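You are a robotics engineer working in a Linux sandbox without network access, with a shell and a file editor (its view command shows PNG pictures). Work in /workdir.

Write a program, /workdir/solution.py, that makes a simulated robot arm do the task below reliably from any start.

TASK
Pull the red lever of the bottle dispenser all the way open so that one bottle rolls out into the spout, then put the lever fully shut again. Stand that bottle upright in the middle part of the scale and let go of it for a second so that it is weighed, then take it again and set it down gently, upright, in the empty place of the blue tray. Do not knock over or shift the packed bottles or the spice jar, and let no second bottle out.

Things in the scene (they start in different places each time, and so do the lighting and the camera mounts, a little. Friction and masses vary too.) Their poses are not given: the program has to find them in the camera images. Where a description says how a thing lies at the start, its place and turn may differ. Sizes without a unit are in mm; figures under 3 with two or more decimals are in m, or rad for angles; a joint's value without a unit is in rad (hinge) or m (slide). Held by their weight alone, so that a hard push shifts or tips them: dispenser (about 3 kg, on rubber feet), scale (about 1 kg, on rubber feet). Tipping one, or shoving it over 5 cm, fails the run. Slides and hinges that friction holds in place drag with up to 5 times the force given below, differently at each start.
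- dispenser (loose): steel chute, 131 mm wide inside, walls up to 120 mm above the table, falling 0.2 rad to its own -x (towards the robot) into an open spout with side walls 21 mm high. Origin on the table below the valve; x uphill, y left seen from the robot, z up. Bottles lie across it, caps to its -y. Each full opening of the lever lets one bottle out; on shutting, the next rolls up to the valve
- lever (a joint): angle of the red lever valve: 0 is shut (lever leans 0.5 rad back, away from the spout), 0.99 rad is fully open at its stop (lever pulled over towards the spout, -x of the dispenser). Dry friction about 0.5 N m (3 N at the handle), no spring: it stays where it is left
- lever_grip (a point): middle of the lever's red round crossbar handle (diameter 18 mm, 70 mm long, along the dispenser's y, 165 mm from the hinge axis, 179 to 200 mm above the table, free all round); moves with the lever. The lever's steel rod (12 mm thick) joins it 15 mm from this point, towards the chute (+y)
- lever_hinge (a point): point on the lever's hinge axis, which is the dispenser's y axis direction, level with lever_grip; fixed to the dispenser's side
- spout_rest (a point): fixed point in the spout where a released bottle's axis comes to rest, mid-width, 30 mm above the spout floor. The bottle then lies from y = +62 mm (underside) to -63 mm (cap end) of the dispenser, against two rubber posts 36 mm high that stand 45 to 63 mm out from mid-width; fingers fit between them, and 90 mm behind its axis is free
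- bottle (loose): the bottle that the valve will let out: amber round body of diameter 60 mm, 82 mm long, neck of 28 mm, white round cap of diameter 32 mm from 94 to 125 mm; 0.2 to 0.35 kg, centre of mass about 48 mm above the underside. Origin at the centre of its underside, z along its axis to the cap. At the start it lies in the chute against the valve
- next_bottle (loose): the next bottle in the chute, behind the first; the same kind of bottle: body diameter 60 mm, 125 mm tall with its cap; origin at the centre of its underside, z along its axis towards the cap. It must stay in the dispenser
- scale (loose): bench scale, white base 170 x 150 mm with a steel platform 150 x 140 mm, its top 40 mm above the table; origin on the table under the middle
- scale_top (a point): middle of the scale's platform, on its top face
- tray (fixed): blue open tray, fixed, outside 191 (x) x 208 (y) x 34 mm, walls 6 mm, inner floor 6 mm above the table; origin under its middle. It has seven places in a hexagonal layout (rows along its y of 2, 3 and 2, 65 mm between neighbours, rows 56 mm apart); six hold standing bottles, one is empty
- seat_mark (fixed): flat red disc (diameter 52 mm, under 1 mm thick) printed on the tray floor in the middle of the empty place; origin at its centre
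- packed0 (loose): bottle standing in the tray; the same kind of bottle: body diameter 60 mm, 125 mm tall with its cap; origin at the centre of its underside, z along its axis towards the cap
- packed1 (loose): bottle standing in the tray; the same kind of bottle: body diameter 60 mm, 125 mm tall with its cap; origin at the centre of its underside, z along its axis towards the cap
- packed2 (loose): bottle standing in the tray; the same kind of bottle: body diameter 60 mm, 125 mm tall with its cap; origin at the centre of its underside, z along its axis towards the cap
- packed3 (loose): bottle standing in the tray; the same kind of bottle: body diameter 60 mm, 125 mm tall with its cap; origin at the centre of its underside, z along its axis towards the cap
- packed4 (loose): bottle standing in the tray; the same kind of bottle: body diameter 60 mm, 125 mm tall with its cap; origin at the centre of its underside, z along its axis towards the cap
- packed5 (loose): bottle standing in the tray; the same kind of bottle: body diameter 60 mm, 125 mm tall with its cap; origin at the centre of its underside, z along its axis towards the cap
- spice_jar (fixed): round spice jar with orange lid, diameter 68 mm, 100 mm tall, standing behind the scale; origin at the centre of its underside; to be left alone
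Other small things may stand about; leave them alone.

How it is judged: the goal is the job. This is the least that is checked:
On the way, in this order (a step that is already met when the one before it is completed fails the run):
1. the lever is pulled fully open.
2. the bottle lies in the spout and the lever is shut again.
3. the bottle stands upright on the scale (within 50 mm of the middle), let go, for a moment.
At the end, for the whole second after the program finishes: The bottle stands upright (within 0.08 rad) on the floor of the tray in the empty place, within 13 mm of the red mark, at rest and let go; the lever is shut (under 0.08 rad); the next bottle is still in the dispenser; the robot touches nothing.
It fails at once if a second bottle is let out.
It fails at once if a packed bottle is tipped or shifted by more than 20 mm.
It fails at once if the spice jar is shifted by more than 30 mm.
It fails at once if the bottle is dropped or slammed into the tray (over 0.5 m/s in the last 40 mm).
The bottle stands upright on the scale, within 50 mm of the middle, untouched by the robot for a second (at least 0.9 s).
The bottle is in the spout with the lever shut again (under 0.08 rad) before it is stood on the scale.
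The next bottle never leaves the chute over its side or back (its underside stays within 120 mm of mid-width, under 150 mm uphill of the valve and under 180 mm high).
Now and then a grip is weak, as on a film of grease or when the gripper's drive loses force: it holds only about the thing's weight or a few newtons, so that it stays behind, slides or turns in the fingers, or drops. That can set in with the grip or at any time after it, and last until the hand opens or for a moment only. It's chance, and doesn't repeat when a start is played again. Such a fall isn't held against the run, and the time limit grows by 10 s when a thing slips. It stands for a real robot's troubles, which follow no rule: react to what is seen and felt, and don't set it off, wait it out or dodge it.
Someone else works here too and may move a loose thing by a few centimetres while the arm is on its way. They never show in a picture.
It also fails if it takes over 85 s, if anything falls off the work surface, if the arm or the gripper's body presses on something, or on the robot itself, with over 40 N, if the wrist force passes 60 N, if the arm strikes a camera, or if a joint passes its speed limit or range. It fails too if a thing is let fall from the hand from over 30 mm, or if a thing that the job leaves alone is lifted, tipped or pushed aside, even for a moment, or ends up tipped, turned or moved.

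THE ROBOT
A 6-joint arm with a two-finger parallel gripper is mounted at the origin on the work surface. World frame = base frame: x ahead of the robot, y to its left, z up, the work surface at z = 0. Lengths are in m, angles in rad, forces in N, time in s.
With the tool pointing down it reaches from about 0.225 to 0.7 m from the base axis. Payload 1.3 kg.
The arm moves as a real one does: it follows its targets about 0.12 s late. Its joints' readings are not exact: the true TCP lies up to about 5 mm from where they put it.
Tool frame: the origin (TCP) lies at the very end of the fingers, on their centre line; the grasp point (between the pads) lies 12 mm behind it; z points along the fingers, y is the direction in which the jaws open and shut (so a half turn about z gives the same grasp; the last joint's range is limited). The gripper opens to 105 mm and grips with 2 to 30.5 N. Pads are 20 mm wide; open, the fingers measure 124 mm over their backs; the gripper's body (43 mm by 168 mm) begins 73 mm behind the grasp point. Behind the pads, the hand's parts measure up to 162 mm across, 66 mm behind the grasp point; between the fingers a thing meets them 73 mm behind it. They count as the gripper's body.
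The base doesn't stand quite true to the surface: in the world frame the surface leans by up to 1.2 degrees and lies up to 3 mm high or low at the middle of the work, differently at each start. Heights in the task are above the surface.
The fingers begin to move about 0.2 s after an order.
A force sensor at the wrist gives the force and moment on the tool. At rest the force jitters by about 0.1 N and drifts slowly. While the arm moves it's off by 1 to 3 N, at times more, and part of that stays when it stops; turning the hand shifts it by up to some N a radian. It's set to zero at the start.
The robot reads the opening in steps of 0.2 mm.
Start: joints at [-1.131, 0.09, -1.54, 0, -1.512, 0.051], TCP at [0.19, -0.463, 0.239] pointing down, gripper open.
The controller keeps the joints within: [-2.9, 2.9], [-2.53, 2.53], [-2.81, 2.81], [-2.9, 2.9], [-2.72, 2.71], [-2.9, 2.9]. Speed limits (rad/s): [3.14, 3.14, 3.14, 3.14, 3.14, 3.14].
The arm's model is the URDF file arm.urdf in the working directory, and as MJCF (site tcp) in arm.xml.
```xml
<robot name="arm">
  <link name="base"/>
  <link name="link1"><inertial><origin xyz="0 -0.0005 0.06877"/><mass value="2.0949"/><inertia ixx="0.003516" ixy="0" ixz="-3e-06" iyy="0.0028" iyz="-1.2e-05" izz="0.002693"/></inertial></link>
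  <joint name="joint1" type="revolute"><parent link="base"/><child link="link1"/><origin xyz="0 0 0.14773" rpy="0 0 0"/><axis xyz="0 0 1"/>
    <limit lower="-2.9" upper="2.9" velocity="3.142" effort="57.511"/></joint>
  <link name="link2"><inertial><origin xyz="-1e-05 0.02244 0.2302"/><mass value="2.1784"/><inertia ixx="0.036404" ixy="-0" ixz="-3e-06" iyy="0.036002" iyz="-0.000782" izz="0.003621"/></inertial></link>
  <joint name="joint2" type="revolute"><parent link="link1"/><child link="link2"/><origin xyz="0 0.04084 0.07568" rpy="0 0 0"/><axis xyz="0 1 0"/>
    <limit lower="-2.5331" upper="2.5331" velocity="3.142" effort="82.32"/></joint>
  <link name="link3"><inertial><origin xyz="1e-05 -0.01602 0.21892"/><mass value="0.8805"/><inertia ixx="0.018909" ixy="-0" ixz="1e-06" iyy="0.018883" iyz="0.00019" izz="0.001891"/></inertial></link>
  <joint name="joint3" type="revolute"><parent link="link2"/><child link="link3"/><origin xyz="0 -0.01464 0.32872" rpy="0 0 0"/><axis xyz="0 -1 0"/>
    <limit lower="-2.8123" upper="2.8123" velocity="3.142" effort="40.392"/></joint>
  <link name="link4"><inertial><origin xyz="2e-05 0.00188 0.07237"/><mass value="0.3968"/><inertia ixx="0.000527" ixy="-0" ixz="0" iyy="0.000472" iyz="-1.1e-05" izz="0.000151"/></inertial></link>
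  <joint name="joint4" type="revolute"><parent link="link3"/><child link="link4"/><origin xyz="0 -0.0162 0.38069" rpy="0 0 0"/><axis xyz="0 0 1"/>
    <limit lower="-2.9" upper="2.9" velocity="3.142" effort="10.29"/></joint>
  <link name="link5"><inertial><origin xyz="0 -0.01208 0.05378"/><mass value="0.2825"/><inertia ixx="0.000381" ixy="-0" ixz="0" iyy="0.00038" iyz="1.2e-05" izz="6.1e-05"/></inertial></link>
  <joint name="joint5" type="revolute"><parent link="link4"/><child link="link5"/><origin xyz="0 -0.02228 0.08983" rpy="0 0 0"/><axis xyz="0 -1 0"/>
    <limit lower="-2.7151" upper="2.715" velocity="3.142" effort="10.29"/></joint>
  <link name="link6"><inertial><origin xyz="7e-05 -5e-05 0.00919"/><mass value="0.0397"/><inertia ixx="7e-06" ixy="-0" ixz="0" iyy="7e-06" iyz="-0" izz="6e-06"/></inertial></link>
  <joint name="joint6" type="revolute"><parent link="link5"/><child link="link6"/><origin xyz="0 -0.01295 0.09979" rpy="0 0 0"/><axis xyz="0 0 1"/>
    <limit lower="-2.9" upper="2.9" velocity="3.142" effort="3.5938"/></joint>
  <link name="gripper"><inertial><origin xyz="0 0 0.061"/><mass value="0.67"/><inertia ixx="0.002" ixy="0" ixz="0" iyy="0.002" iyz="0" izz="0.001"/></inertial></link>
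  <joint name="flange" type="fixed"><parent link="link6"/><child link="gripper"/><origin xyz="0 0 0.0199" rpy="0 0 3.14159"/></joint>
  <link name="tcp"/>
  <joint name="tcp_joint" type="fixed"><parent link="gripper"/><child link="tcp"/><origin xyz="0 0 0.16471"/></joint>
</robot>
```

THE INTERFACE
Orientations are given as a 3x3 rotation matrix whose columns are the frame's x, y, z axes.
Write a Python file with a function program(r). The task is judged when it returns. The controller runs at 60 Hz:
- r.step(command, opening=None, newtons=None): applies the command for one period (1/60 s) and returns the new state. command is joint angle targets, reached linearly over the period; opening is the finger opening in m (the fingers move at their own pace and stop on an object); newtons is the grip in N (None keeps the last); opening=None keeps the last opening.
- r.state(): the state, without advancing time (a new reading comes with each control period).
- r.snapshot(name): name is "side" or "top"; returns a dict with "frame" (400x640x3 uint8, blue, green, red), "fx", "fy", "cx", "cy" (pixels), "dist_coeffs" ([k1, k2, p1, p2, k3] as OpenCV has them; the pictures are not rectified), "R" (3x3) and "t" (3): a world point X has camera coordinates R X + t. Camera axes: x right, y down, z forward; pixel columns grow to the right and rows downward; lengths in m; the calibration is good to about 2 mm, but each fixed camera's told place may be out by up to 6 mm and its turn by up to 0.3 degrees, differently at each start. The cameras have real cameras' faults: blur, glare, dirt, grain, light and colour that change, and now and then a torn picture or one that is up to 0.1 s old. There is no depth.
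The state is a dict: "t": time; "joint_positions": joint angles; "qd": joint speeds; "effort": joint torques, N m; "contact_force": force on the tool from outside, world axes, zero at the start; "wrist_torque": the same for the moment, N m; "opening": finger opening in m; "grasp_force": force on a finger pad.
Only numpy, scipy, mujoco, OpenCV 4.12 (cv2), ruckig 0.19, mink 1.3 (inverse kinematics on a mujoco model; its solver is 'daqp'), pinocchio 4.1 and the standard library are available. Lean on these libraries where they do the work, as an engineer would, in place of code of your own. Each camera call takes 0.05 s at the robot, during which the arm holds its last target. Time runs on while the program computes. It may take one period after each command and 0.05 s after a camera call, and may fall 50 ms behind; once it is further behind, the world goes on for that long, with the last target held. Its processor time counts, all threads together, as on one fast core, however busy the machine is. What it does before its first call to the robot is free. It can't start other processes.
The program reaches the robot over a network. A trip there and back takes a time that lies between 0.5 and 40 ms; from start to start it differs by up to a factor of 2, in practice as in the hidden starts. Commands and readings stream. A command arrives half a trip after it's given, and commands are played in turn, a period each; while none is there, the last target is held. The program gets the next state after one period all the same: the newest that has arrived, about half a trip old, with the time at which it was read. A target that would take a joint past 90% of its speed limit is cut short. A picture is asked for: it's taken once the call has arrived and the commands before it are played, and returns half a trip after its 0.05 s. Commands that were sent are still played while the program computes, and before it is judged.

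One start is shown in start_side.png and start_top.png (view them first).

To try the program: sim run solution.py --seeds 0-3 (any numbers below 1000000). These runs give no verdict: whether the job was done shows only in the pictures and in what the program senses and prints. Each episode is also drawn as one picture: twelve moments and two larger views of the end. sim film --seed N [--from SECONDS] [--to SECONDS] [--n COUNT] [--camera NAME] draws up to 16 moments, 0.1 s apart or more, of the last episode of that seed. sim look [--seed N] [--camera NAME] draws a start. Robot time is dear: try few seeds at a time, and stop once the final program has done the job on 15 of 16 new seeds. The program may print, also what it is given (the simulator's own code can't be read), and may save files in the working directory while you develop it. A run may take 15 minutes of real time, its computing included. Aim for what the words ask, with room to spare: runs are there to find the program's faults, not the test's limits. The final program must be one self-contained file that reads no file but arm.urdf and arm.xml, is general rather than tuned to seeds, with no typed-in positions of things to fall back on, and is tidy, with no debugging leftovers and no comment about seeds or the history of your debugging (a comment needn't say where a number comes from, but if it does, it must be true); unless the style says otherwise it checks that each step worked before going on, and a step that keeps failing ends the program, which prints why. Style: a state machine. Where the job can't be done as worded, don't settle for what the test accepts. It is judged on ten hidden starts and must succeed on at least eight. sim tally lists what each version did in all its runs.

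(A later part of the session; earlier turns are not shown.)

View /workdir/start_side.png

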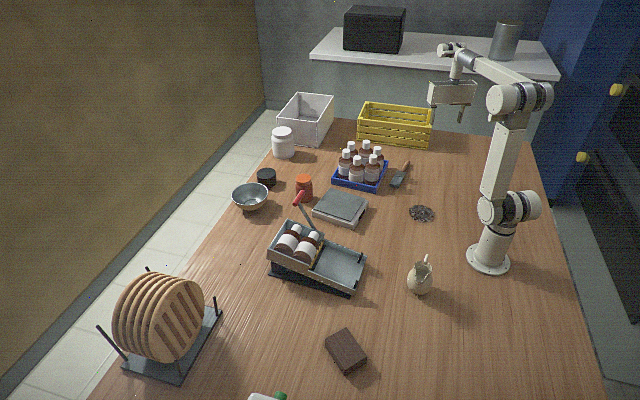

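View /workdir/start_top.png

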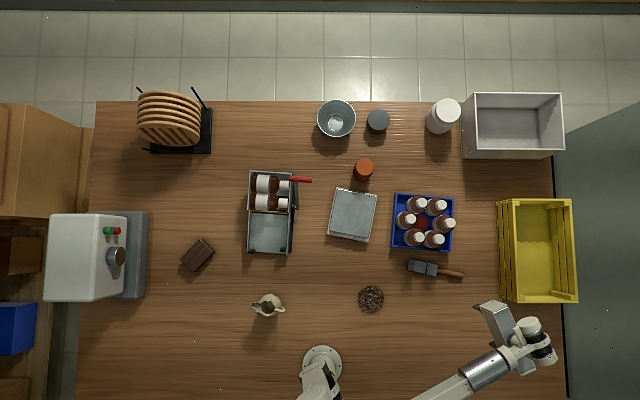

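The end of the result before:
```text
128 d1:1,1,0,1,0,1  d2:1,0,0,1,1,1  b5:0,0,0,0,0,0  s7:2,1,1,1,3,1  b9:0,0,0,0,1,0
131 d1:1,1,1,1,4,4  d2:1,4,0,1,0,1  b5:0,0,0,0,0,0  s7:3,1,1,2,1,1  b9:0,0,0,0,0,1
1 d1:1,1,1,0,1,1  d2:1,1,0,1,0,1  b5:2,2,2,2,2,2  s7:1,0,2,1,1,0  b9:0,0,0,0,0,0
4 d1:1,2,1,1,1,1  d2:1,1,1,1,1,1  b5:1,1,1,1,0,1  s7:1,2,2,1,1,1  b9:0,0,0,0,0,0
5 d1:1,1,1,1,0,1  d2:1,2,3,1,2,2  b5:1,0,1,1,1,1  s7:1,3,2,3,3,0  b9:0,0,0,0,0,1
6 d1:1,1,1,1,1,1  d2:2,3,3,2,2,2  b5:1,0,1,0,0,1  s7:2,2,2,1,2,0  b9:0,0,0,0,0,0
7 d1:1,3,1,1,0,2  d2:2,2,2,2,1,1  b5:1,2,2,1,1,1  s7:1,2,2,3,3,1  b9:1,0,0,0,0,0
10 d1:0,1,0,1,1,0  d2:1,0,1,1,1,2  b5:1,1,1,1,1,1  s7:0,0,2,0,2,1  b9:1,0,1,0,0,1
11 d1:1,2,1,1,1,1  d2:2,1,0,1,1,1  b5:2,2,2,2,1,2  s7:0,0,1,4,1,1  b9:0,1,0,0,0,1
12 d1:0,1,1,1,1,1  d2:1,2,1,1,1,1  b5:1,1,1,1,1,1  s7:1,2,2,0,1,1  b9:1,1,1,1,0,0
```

```bash
cd /workdir && md5sum solution.py && sim run solution.py --seeds 200-203 2>&1 | tee dev/final_a.log
```

```text
fe05d5acbbf8c429152e1ce601b91d4d  solution.py
seed 200: ran (45.89 s, 1.87 s of it while the program computed)
  peaks (forces smoothed over 0.04 s; joint_speed as a share of its limit): {'wrist_N': 15.46, 'joint_speed': 0.67}
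  printed:
      0.0 s  survey
      0.1 s  reach_lever
      6.8 s  open_lever
     10.8 s  await_bottle
     10.8 s  shut_lever
     16.3 s  pick_bottle
     20.8 s  lift_bottle
     21.6 s  stand_on_scale
     27.8 s  weigh
     29.0 s  pick_bottle
     33.0 s  lift_bottle
     34.0 s  pack_bottle
     43.9 s  verify
     44.1 s  done: the bottle stands 3.2 mm from the mark, the lever is at 0.019 rad
seed 201: ran (46.66 s, 2.09 s of it while the program computed)
  peaks (forces smoothed over 0.04 s; joint_speed as a share of its limit): {'wrist_N': 18.02, 'joint_speed': 0.67}
  printed:
      0.0 s  survey
      0.1 s  reach_lever
      7.3 s  open_lever
     11.2 s  await_bottle
     11.2 s  shut_lever
     16.9 s  pick_bottle
     21.5 s  lift_bottle
     22.3 s  stand_on_scale
     28.8 s  weigh
     29.9 s  pick_bottle
     34.0 s  lift_bottle
     35.1 s  pack_bottle
     44.6 s  verify
     44.7 s  done: the bottle stands 1.2 mm from the mark, the lever is at -0.000 rad
seed 202: ran (45.86 s, 1.43 s of it while the program computed)
  peaks (forces smoothed over 0.04 s; joint_speed as a share of its limit): {'wrist_N': 16.65, 'joint_speed': 0.67}
  printed:
      0.0 s  survey
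      0.1 s  reach_lever
      6.8 s  open_lever
     10.7 s  await_bottle
     10.7 s  shut_lever
     16.3 s  pick_bottle
     20.7 s  lift_bottle
     21.5 s  stand_on_scale
     27.6 s  weigh
     28.8 s  pick_bottle
     32.8 s  lift_bottle
     33.9 s  pack_bottle
     43.9 s  verify
     44.0 s  done: the bottle stands 1.7 mm from the mark, the lever is at -0.003 rad
seed 203: ran (48.95 s, 2.08 s of it while the program computed)
  peaks (forces smoothed over 0.04 s; joint_speed as a share of its limit): {'wrist_N': 17.46, 'joint_speed': 0.67}; upsets: ['scale was moved 23 mm at 23.8 s']
  printed:
      0.0 s  survey
      0.1 s  reach_lever
      7.4 s  open_lever
     11.4 s  await_bottle
     11.4 s  shut_lever
     17.2 s  pick_bottle
     21.8 s  lift_bottle
     22.6 s  stand_on_scale
     24.7 s  the bottle or the scale has shifted
     24.7 s  stand_on_scale
     30.1 s  weigh
     31.3 s  pick_bottle
     35.4 s  lift_bottle
     36.5 s  pack_bottle
     46.9 s  verify
     47.0 s  done: the bottle stands 2.3 mm from the mark, the lever is at -0.006 rad
seed 200 drawn, picture: /workdir/pics/film_70_200.png
seed 201 drawn, picture: /workdir/pics/film_70_201.png
seed 202 drawn, picture: /workdir/pics/film_70_202.png
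seed 203 drawn, picture: /workdir/pics/film_70_203.png
4 run
```

```bash
cd /workdir && cat > dev/ends.py <<'E'
import sys,glob,cv2,numpy as np
ims=[]
for s in sys.argv[1:]:
    f=sorted(glob.glob(f'pics/film_*_{s}.png'),key=lambda p:int(p.split('_')[1]))[-1]
    im=cv2.imread(f)[675:];a=cv2.resize(im[90:340,100:500],None,fx=1.8,fy=1.8,interpolation=cv2.INTER_CUBIC);b=cv2.resize(im[110:410,740:1100],(540,450),interpolation=cv2.INTER_CUBIC)
    z=np.hstack([a,b]);cv2.putText(z,s,(5,25),0,.9,(0,255,255),2);ims.append(z)
cv2.imwrite('z1.png',np.vstack(ims))
E
python3 dev/ends.py 200 201 202 203
```

View /workdir/z1.png

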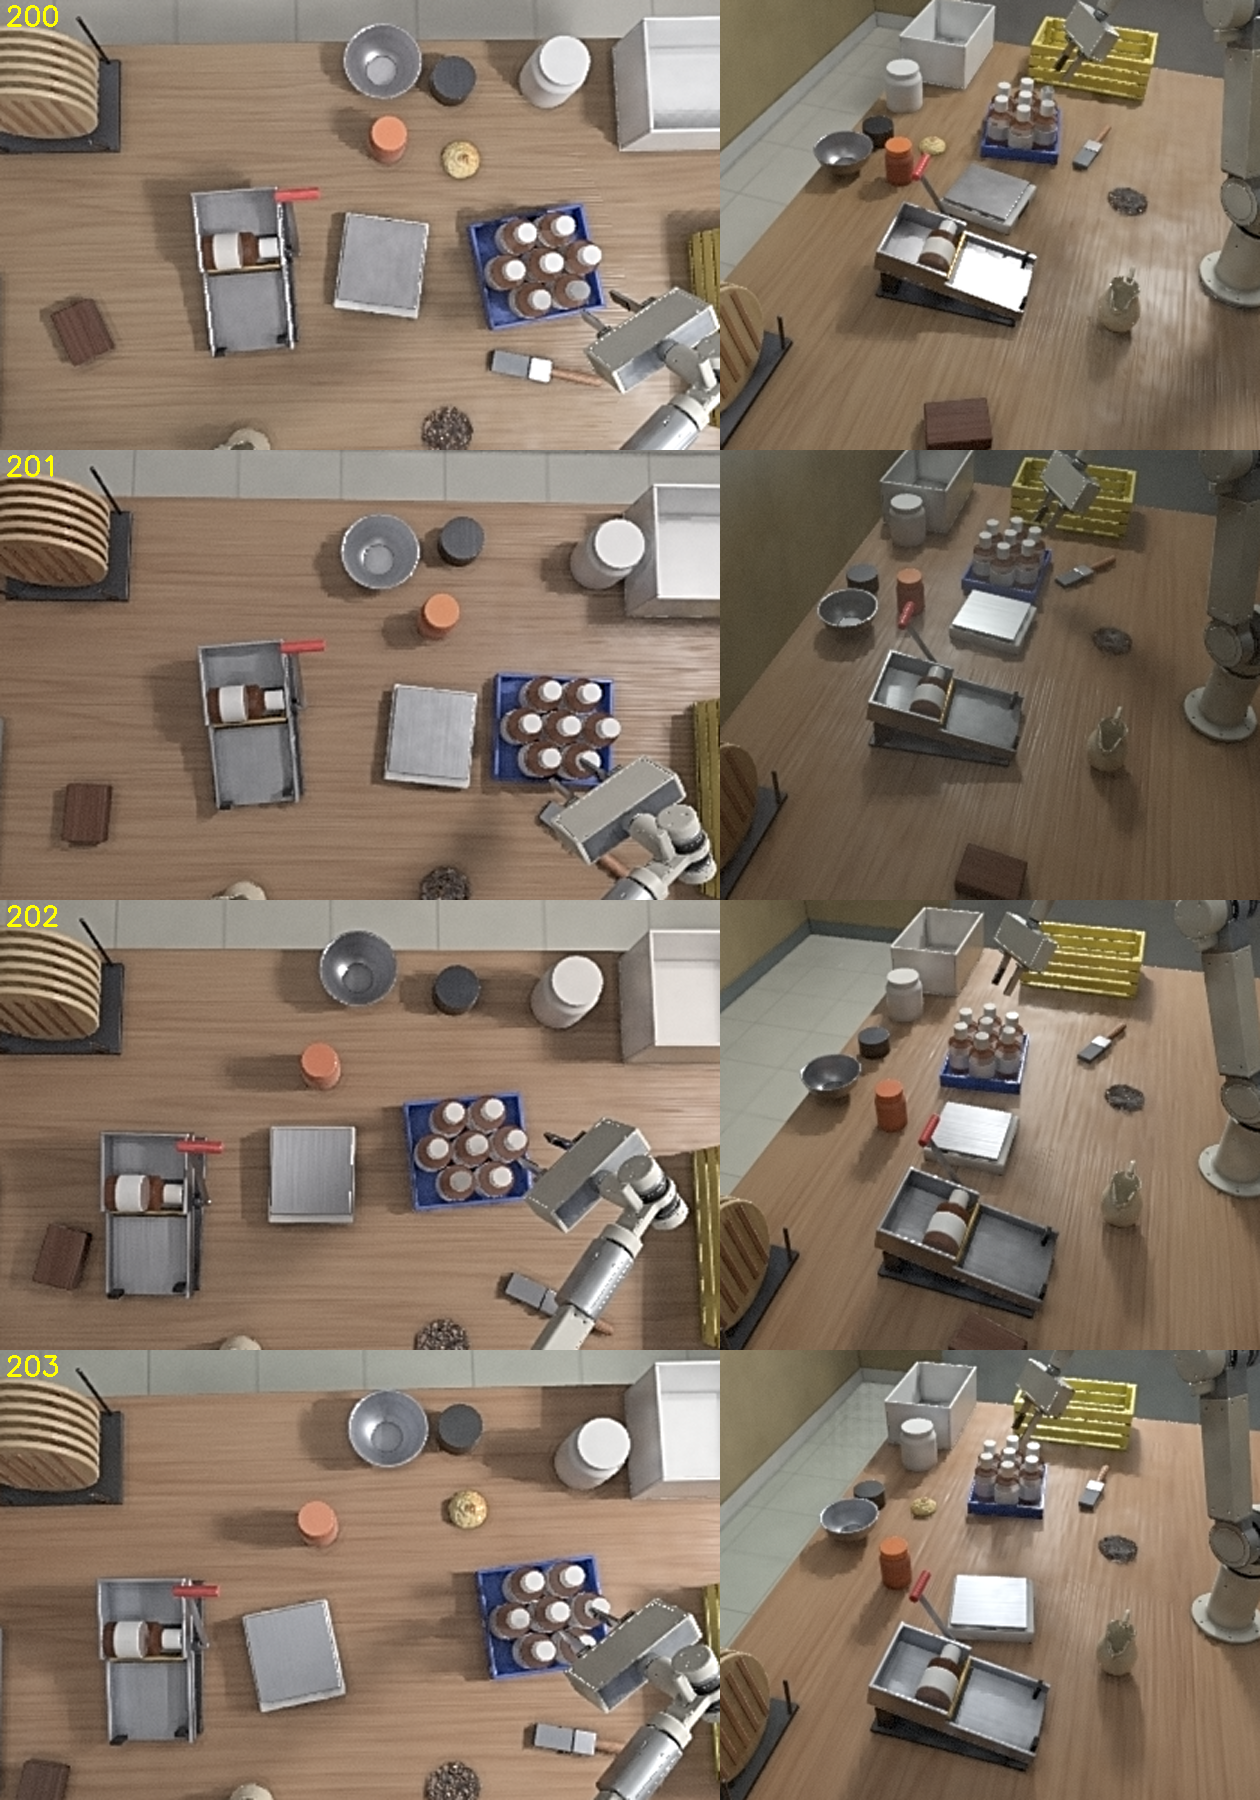

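```bash
cd /workdir && sim run solution.py --seeds 204-207 > dev/final_b.log 2>&1; grep -vE " s  [a-z_]+$|printed" dev/final_b.log; python3 dev/ends.py 204 205 206 207
```

View /workdir/z1.png

```text
seed 204: ran (46.16 s, 1.95 s of it while the program computed)
  peaks (forces smoothed over 0.04 s; joint_speed as a share of its limit): {'wrist_N': 17.61, 'joint_speed': 0.67}
     44.2 s  done: the bottle stands 3.6 mm from the mark, the lever is at -0.005 rad
seed 205: ran (47.18 s, 1.59 s of it while the program computed)
  peaks (forces smoothed over 0.04 s; joint_speed as a share of its limit): {'wrist_N': 16.63, 'joint_speed': 0.67}; upsets: ['scale was moved 21 mm at 10.5 s']
     24.2 s  the bottle or the scale has shifted
     45.3 s  done: the bottle stands 1.7 mm from the mark, the lever is at 0.000 rad
seed 206: ran (49.49 s, 2.36 s of it while the program computed)
  peaks (forces smoothed over 0.04 s; joint_speed as a share of its limit): {'wrist_N': 17.67, 'joint_speed': 0.67}; upsets: ['scale was moved 22 mm at 24.3 s']
     25.4 s  the bottle or the scale has shifted
     47.6 s  done: the bottle stands 3.7 mm from the mark, the lever is at 0.001 rad
seed 207: ran (47.7 s, 2.03 s of it while the program computed)
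  peaks (forces smoothed over 0.04 s; joint_speed as a share of its limit): {'wrist_N': 14.7, 'joint_speed': 0.67}; upsets: ['scale was moved 16 mm at 3.4 s']
     24.4 s  the bottle or the scale has shifted
     45.8 s  done: the bottle stands 2.0 mm from the mark, the lever is at -0.018 rad
seed 204 drawn, picture: /workdir/pics/film_74_204.png
seed 205 drawn, picture: /workdir/pics/film_74_205.png
seed 206 drawn, picture: /workdir/pics/film_74_206.png
seed 207 drawn, picture: /workdir/pics/film_74_207.png
4 run
```

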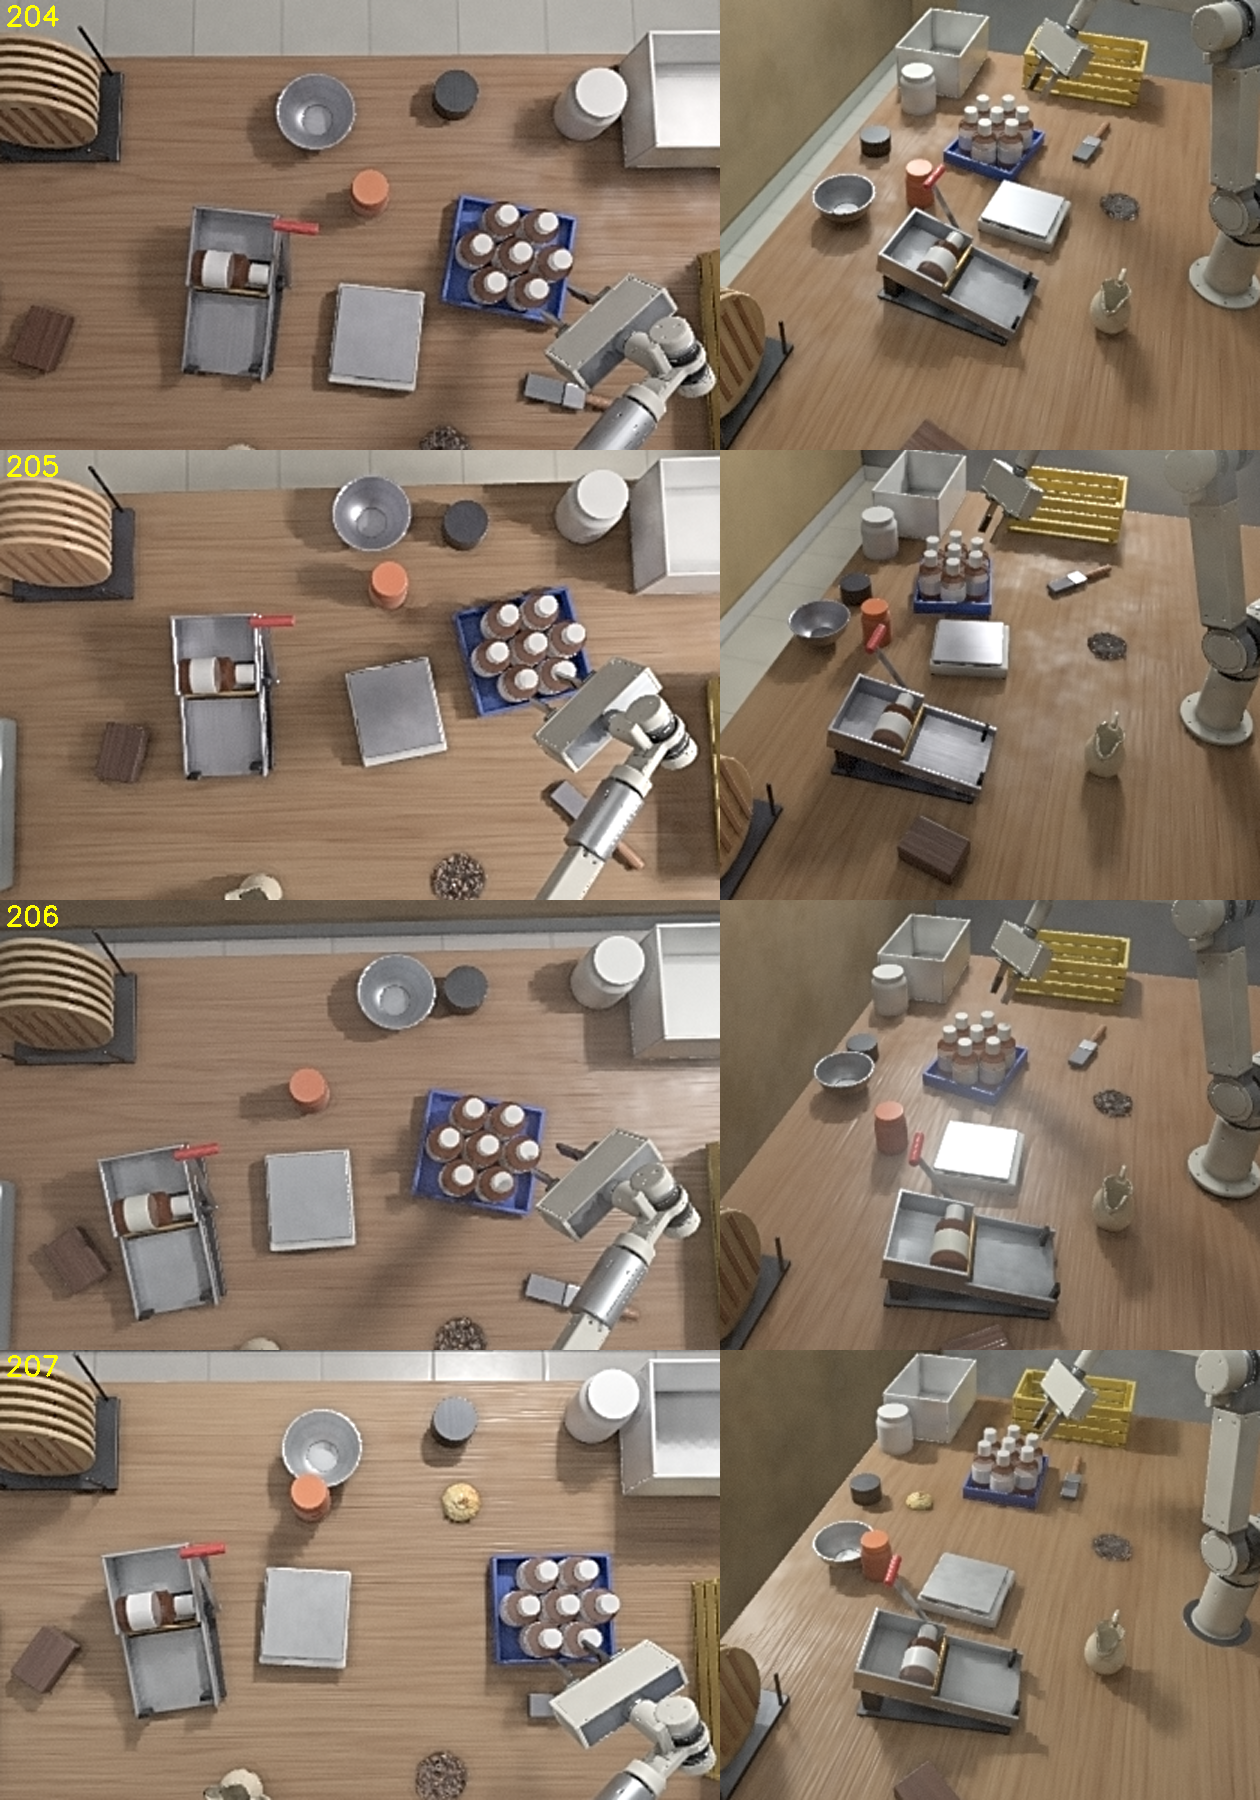

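```bash
cd /workdir && sim run solution.py --seeds 208-211 > dev/final_c.log 2>&1; grep -vE " s  [a-z_]+$|printed" dev/final_c.log; python3 dev/ends.py 208 209 210 211
```

View /workdir/z1.png

```text
seed 208: ran (46.93 s, 1.57 s of it while the program computed)
  peaks (forces smoothed over 0.04 s; joint_speed as a share of its limit): {'wrist_N': 17.1, 'joint_speed': 0.67}
     45.0 s  done: the bottle stands 3.9 mm from the mark, the lever is at 0.001 rad
seed 209: ran (46.58 s, 1.6 s of it while the program computed)
  peaks (forces smoothed over 0.04 s; joint_speed as a share of its limit): {'wrist_N': 15.78, 'joint_speed': 0.67}
     44.7 s  done: the bottle stands 2.2 mm from the mark, the lever is at -0.014 rad
seed 210: ran (47.88 s, 1.82 s of it while the program computed)
  peaks (forces smoothed over 0.04 s; joint_speed as a share of its limit): {'wrist_N': 17.7, 'joint_speed': 0.67}; upsets: ['scale was moved 23 mm at 3.3 s']
     24.3 s  the bottle or the scale has shifted
     45.9 s  done: the bottle stands 2.7 mm from the mark, the lever is at 0.001 rad
seed 211: ran (46.83 s, 1.27 s of it while the program computed)
  peaks (forces smoothed over 0.04 s; joint_speed as a share of its limit): {'wrist_N': 16.33, 'joint_speed': 0.67}; upsets: ['scale was moved 22 mm at 22.7 s']
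     23.6 s  the bottle or the scale has shifted
     45.0 s  done: the bottle stands 3.5 mm from the mark, the lever is at -0.018 rad
seed 208 drawn, picture: /workdir/pics/film_78_208.png
seed 209 drawn, picture: /workdir/pics/film_78_209.png
seed 210 drawn, picture: /workdir/pics/film_78_210.png
seed 211 drawn, picture: /workdir/pics/film_78_211.png
4 run
```

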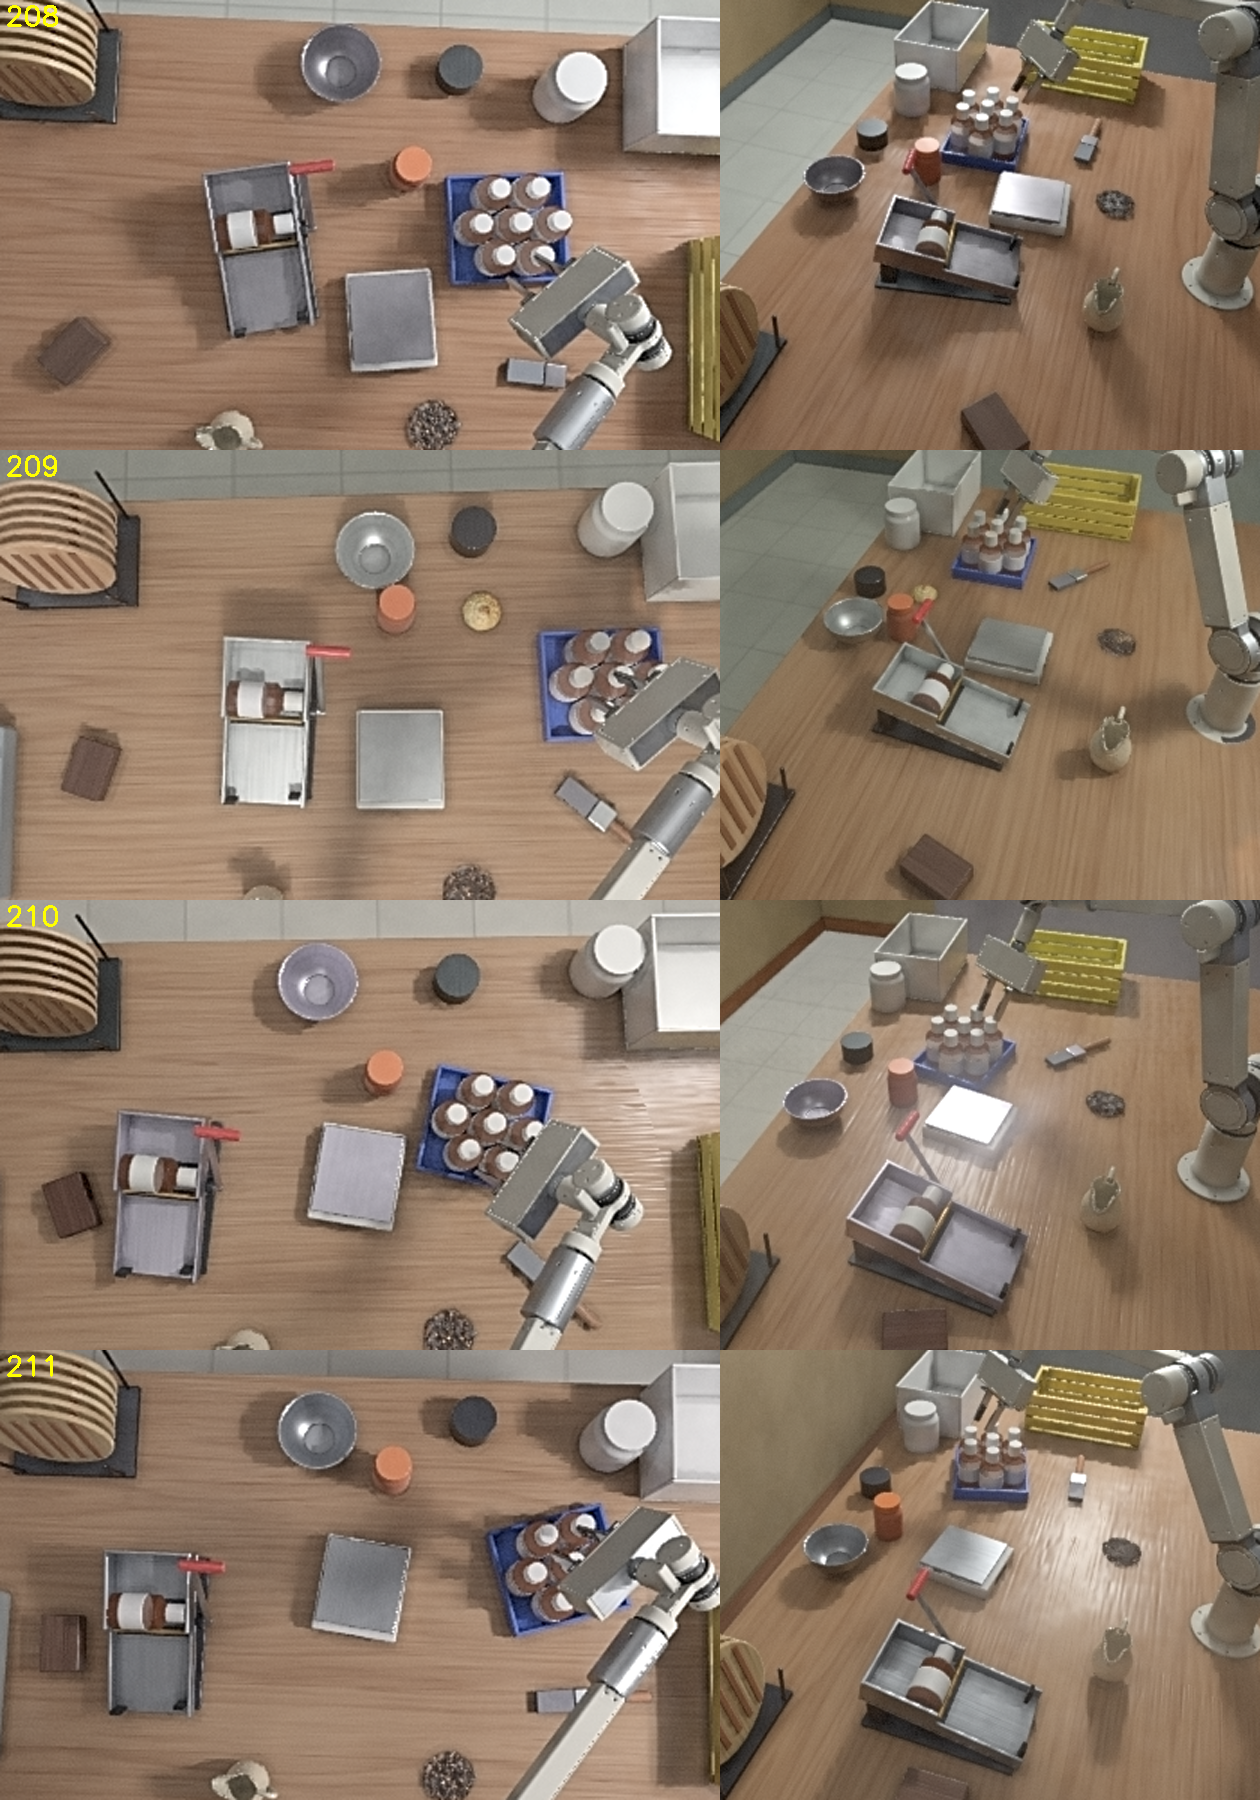

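```bash
cd /workdir && sim run solution.py --seeds 212-215 > dev/final_d.log 2>&1; grep -vE " s  [a-z_]+$|printed" dev/final_d.log; python3 dev/ends.py 212 213 214 215; md5sum solution.py; sim tally
```

View /workdir/z1.png

```text
seed 212: ran (47.31 s, 2.03 s of it while the program computed)
  peaks (forces smoothed over 0.04 s; joint_speed as a share of its limit): {'wrist_N': 19.0, 'joint_speed': 0.65}
     45.4 s  done: the bottle stands 0.6 mm from the mark, the lever is at 0.014 rad
seed 213: ran (46.99 s, 1.39 s of it while the program computed)
  peaks (forces smoothed over 0.04 s; joint_speed as a share of its limit): {'wrist_N': 17.97, 'joint_speed': 0.67}
     45.1 s  done: the bottle stands 2.1 mm from the mark, the lever is at 0.013 rad
seed 214: ran (46.33 s, 1.39 s of it while the program computed)
  peaks (forces smoothed over 0.04 s; joint_speed as a share of its limit): {'wrist_N': 16.56, 'joint_speed': 0.67}; upsets: ['scale was moved 24 mm at 2.7 s']
     23.5 s  the bottle or the scale has shifted
     44.5 s  done: the bottle stands 4.8 mm from the mark, the lever is at -0.011 rad
seed 215: ran (47.18 s, 1.57 s of it while the program computed)
  peaks (forces smoothed over 0.04 s; joint_speed as a share of its limit): {'wrist_N': 15.74, 'joint_speed': 0.67}; upsets: ['scale was moved 25 mm at 8.1 s']
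     23.8 s  the bottle or the scale has shifted
     45.2 s  done: the bottle stands 1.8 mm from the mark, the lever is at -0.008 rad
seed 212 drawn, picture: /workdir/pics/film_82_212.png
seed 213 drawn, picture: /workdir/pics/film_82_213.png
seed 214 drawn, picture: /workdir/pics/film_82_214.png
seed 215 drawn, picture: /workdir/pics/film_82_215.png
4 run
fe05d5acbbf8c429152e1ce601b91d4d  solution.py
versions 1-2: 13 runs
version 3, dev/logged.py: 1 runs, on seeds 10; peak wrist force 18 N, highest fall 0 mm, largest shift of a thing to be left alone 0 mm
version 4, dev/logged.py: 4 runs, on seeds 0-3; peak wrist force 18 N, highest fall 0 mm, largest shift of a thing to be left alone 0 mm
version 5, dev/logged.py: 4 runs, on seeds 4-7; peak wrist force 19 N, highest fall 0 mm, largest shift of a thing to be left alone 0 mm
version 6, dev/logged.py: 1 runs, on seeds 8; peak wrist force 15 N, highest fall 31 mm, largest shift of a thing to be left alone 0 mm
version 7, dev/logged.py: 1 runs, on seeds 9; peak wrist force 18 N, highest fall 74 mm, largest shift of a thing to be left alone 0 mm
version 8, dev/logged.py: 1 runs, on seeds 11; peak wrist force 16 N, highest fall 36 mm, largest shift of a thing to be left alone 12 mm
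version 9, dev/logged.py: 1 runs, on seeds 8; peak wrist force 16 N, highest fall 34 mm, largest shift of a thing to be left alone 0 mm
version 10, dev/logged.py: 1 runs, on seeds 12; peak wrist force 16 N, highest fall 209 mm, largest shift of a thing to be left alone 78 mm
version 11, dev/logged.py: 1 runs, on seeds 13; peak wrist force 19 N, highest fall 0 mm, largest shift of a thing to be left alone 1 mm
version 12, dev/grab.py: 36 runs, on seeds 100-135; peak wrist force 0 N, highest fall 0 mm, largest shift of a thing to be left alone 0 mm
version 13, dev/logged.py: 2 runs, on seeds 128,131; peak wrist force 18 N, highest fall 0 mm, largest shift of a thing to be left alone 0 mm
version 14, solution.py as it stands: 16 runs, on seeds 200-215; peak wrist force 19 N, highest fall 0 mm, largest shift of a thing to be left alone 0 mm
```

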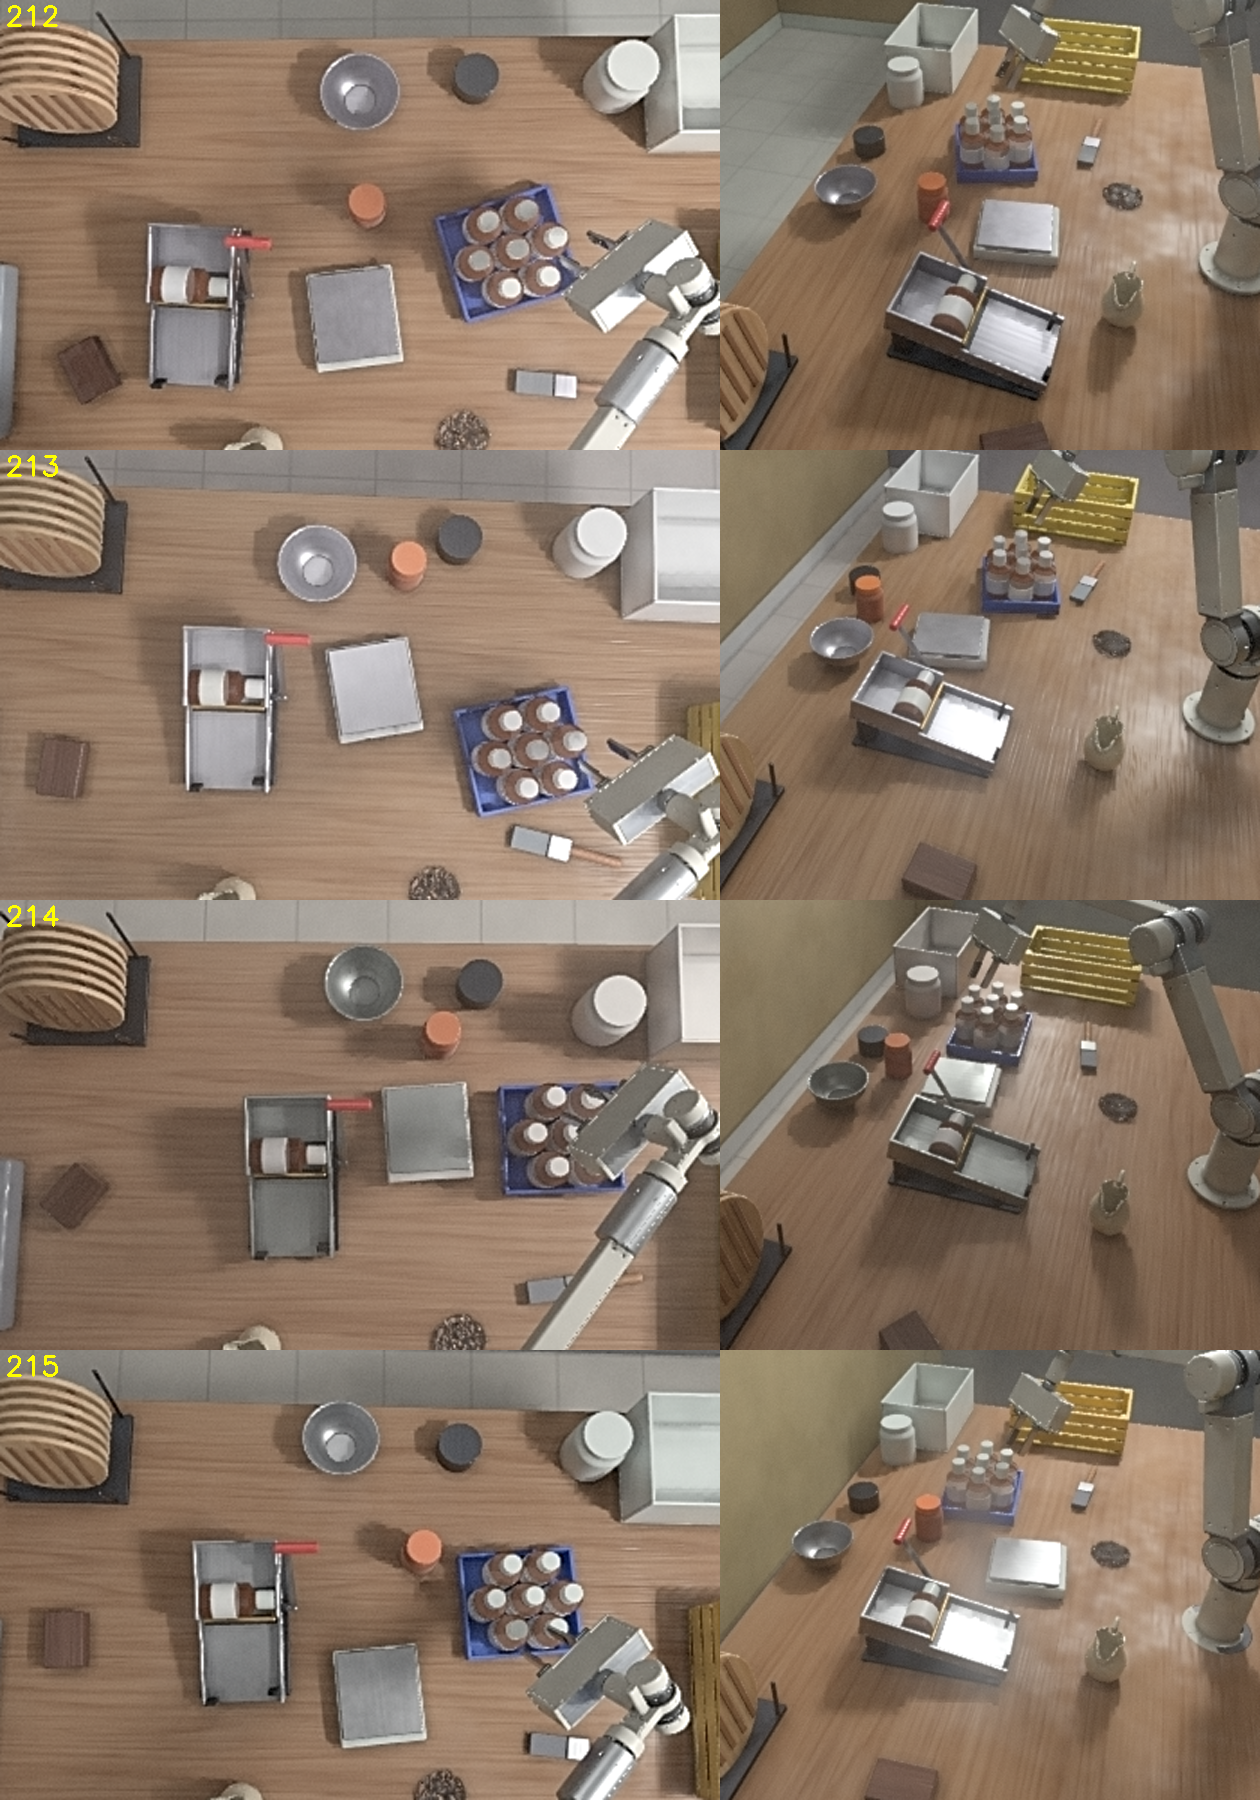

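```bash
cd /workdir && grep -E "INJECT| s  " data/r12.txt | sed -n 10,40p; sim film --seed 12 --from 37 --to 40 --n 6 --camera top
```

```text
     22.3 s  stand_on_scale
     27.0 s  DBG touched True height 0.8 force [-0.3 -0.2  5.1]
     28.5 s  weigh
     29.7 s  pick_bottle
     33.8 s  lift_bottle
     34.9 s  pack_bottle
       INJECT at 37.12 [ 0.58  -0.225  0.259]
     37.4 s  the bottle met something over the tray
     37.4 s  check_grip
     37.8 s  lift_bottle
     38.4 s  the lift was disturbed
     38.4 s  check_grip
     38.8 s  the bottle has left the hand
     38.8 s  find_bottle
     41.0 s  search_bottle
     43.9 s  pick_bottle
     50.4 s  lift_bottle
     51.4 s  stand_on_scale
     56.0 s  DBG touched True height 2.2 force [-0.6 -0.2  5.2]
     57.4 s  weigh
     58.6 s  pick_bottle
     62.8 s  lift_bottle
     63.8 s  pack_bottle
     72.2 s  DBG touched True height 2.2 force [-0.7  0.3  5.5]
     73.6 s  verify
     73.7 s  done: the bottle stands 1.4 mm from the mark, the lever is at -0.011 rad
picture: /workdir/pics/part_1_12.png
```

```bash
cd /workdir && cp pics/part_1_12.png /tmp/a.png; sim film --seed 12 --from 37 --to 55 --n 16 --camera top
```

View /tmp/a.png

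```text
picture: /workdir/pics/part_2_12.png
```

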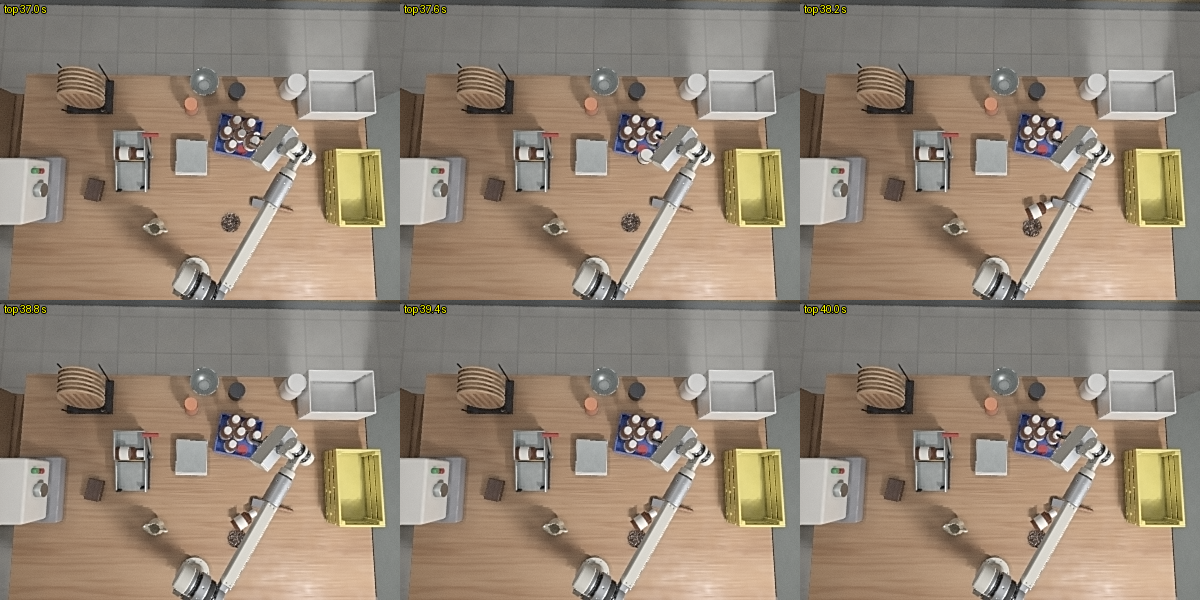

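View /workdir/pics/part_2_12.png

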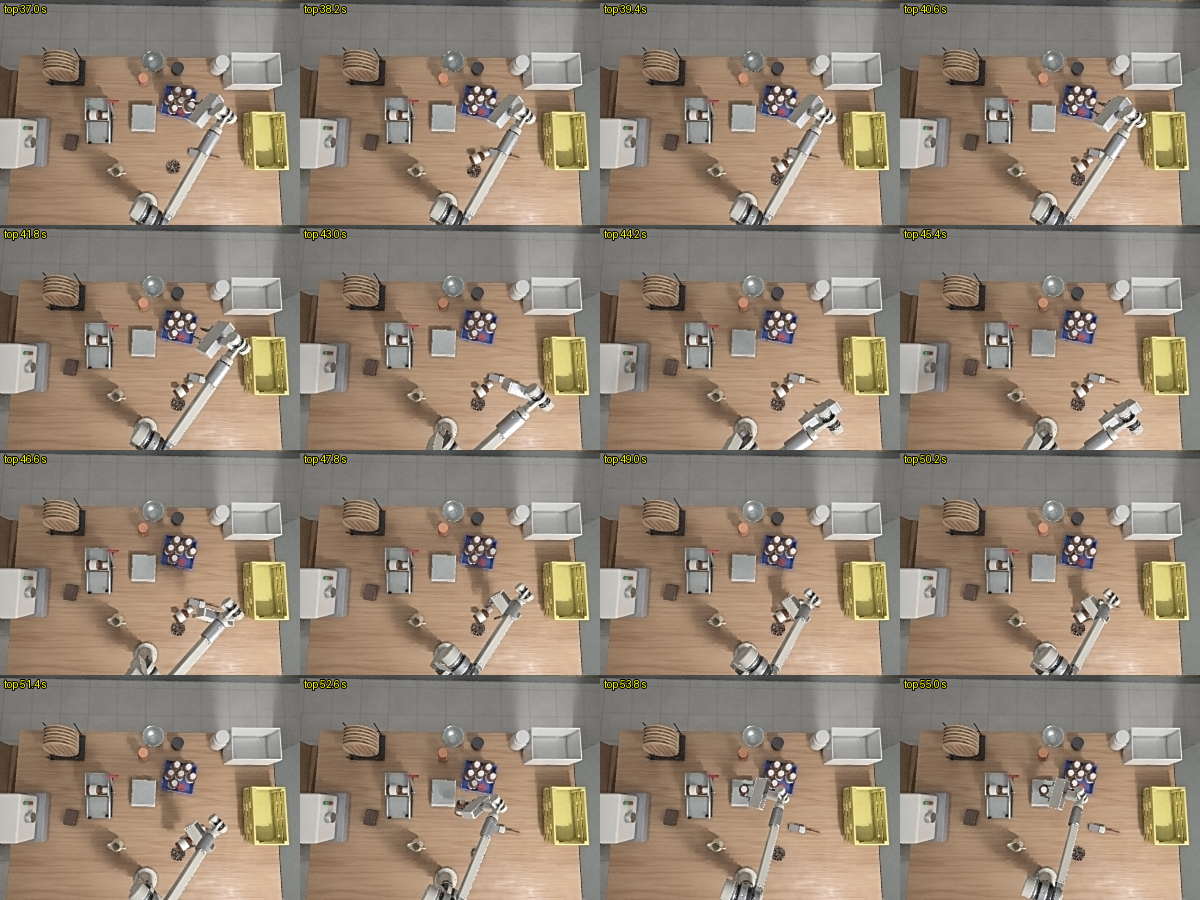

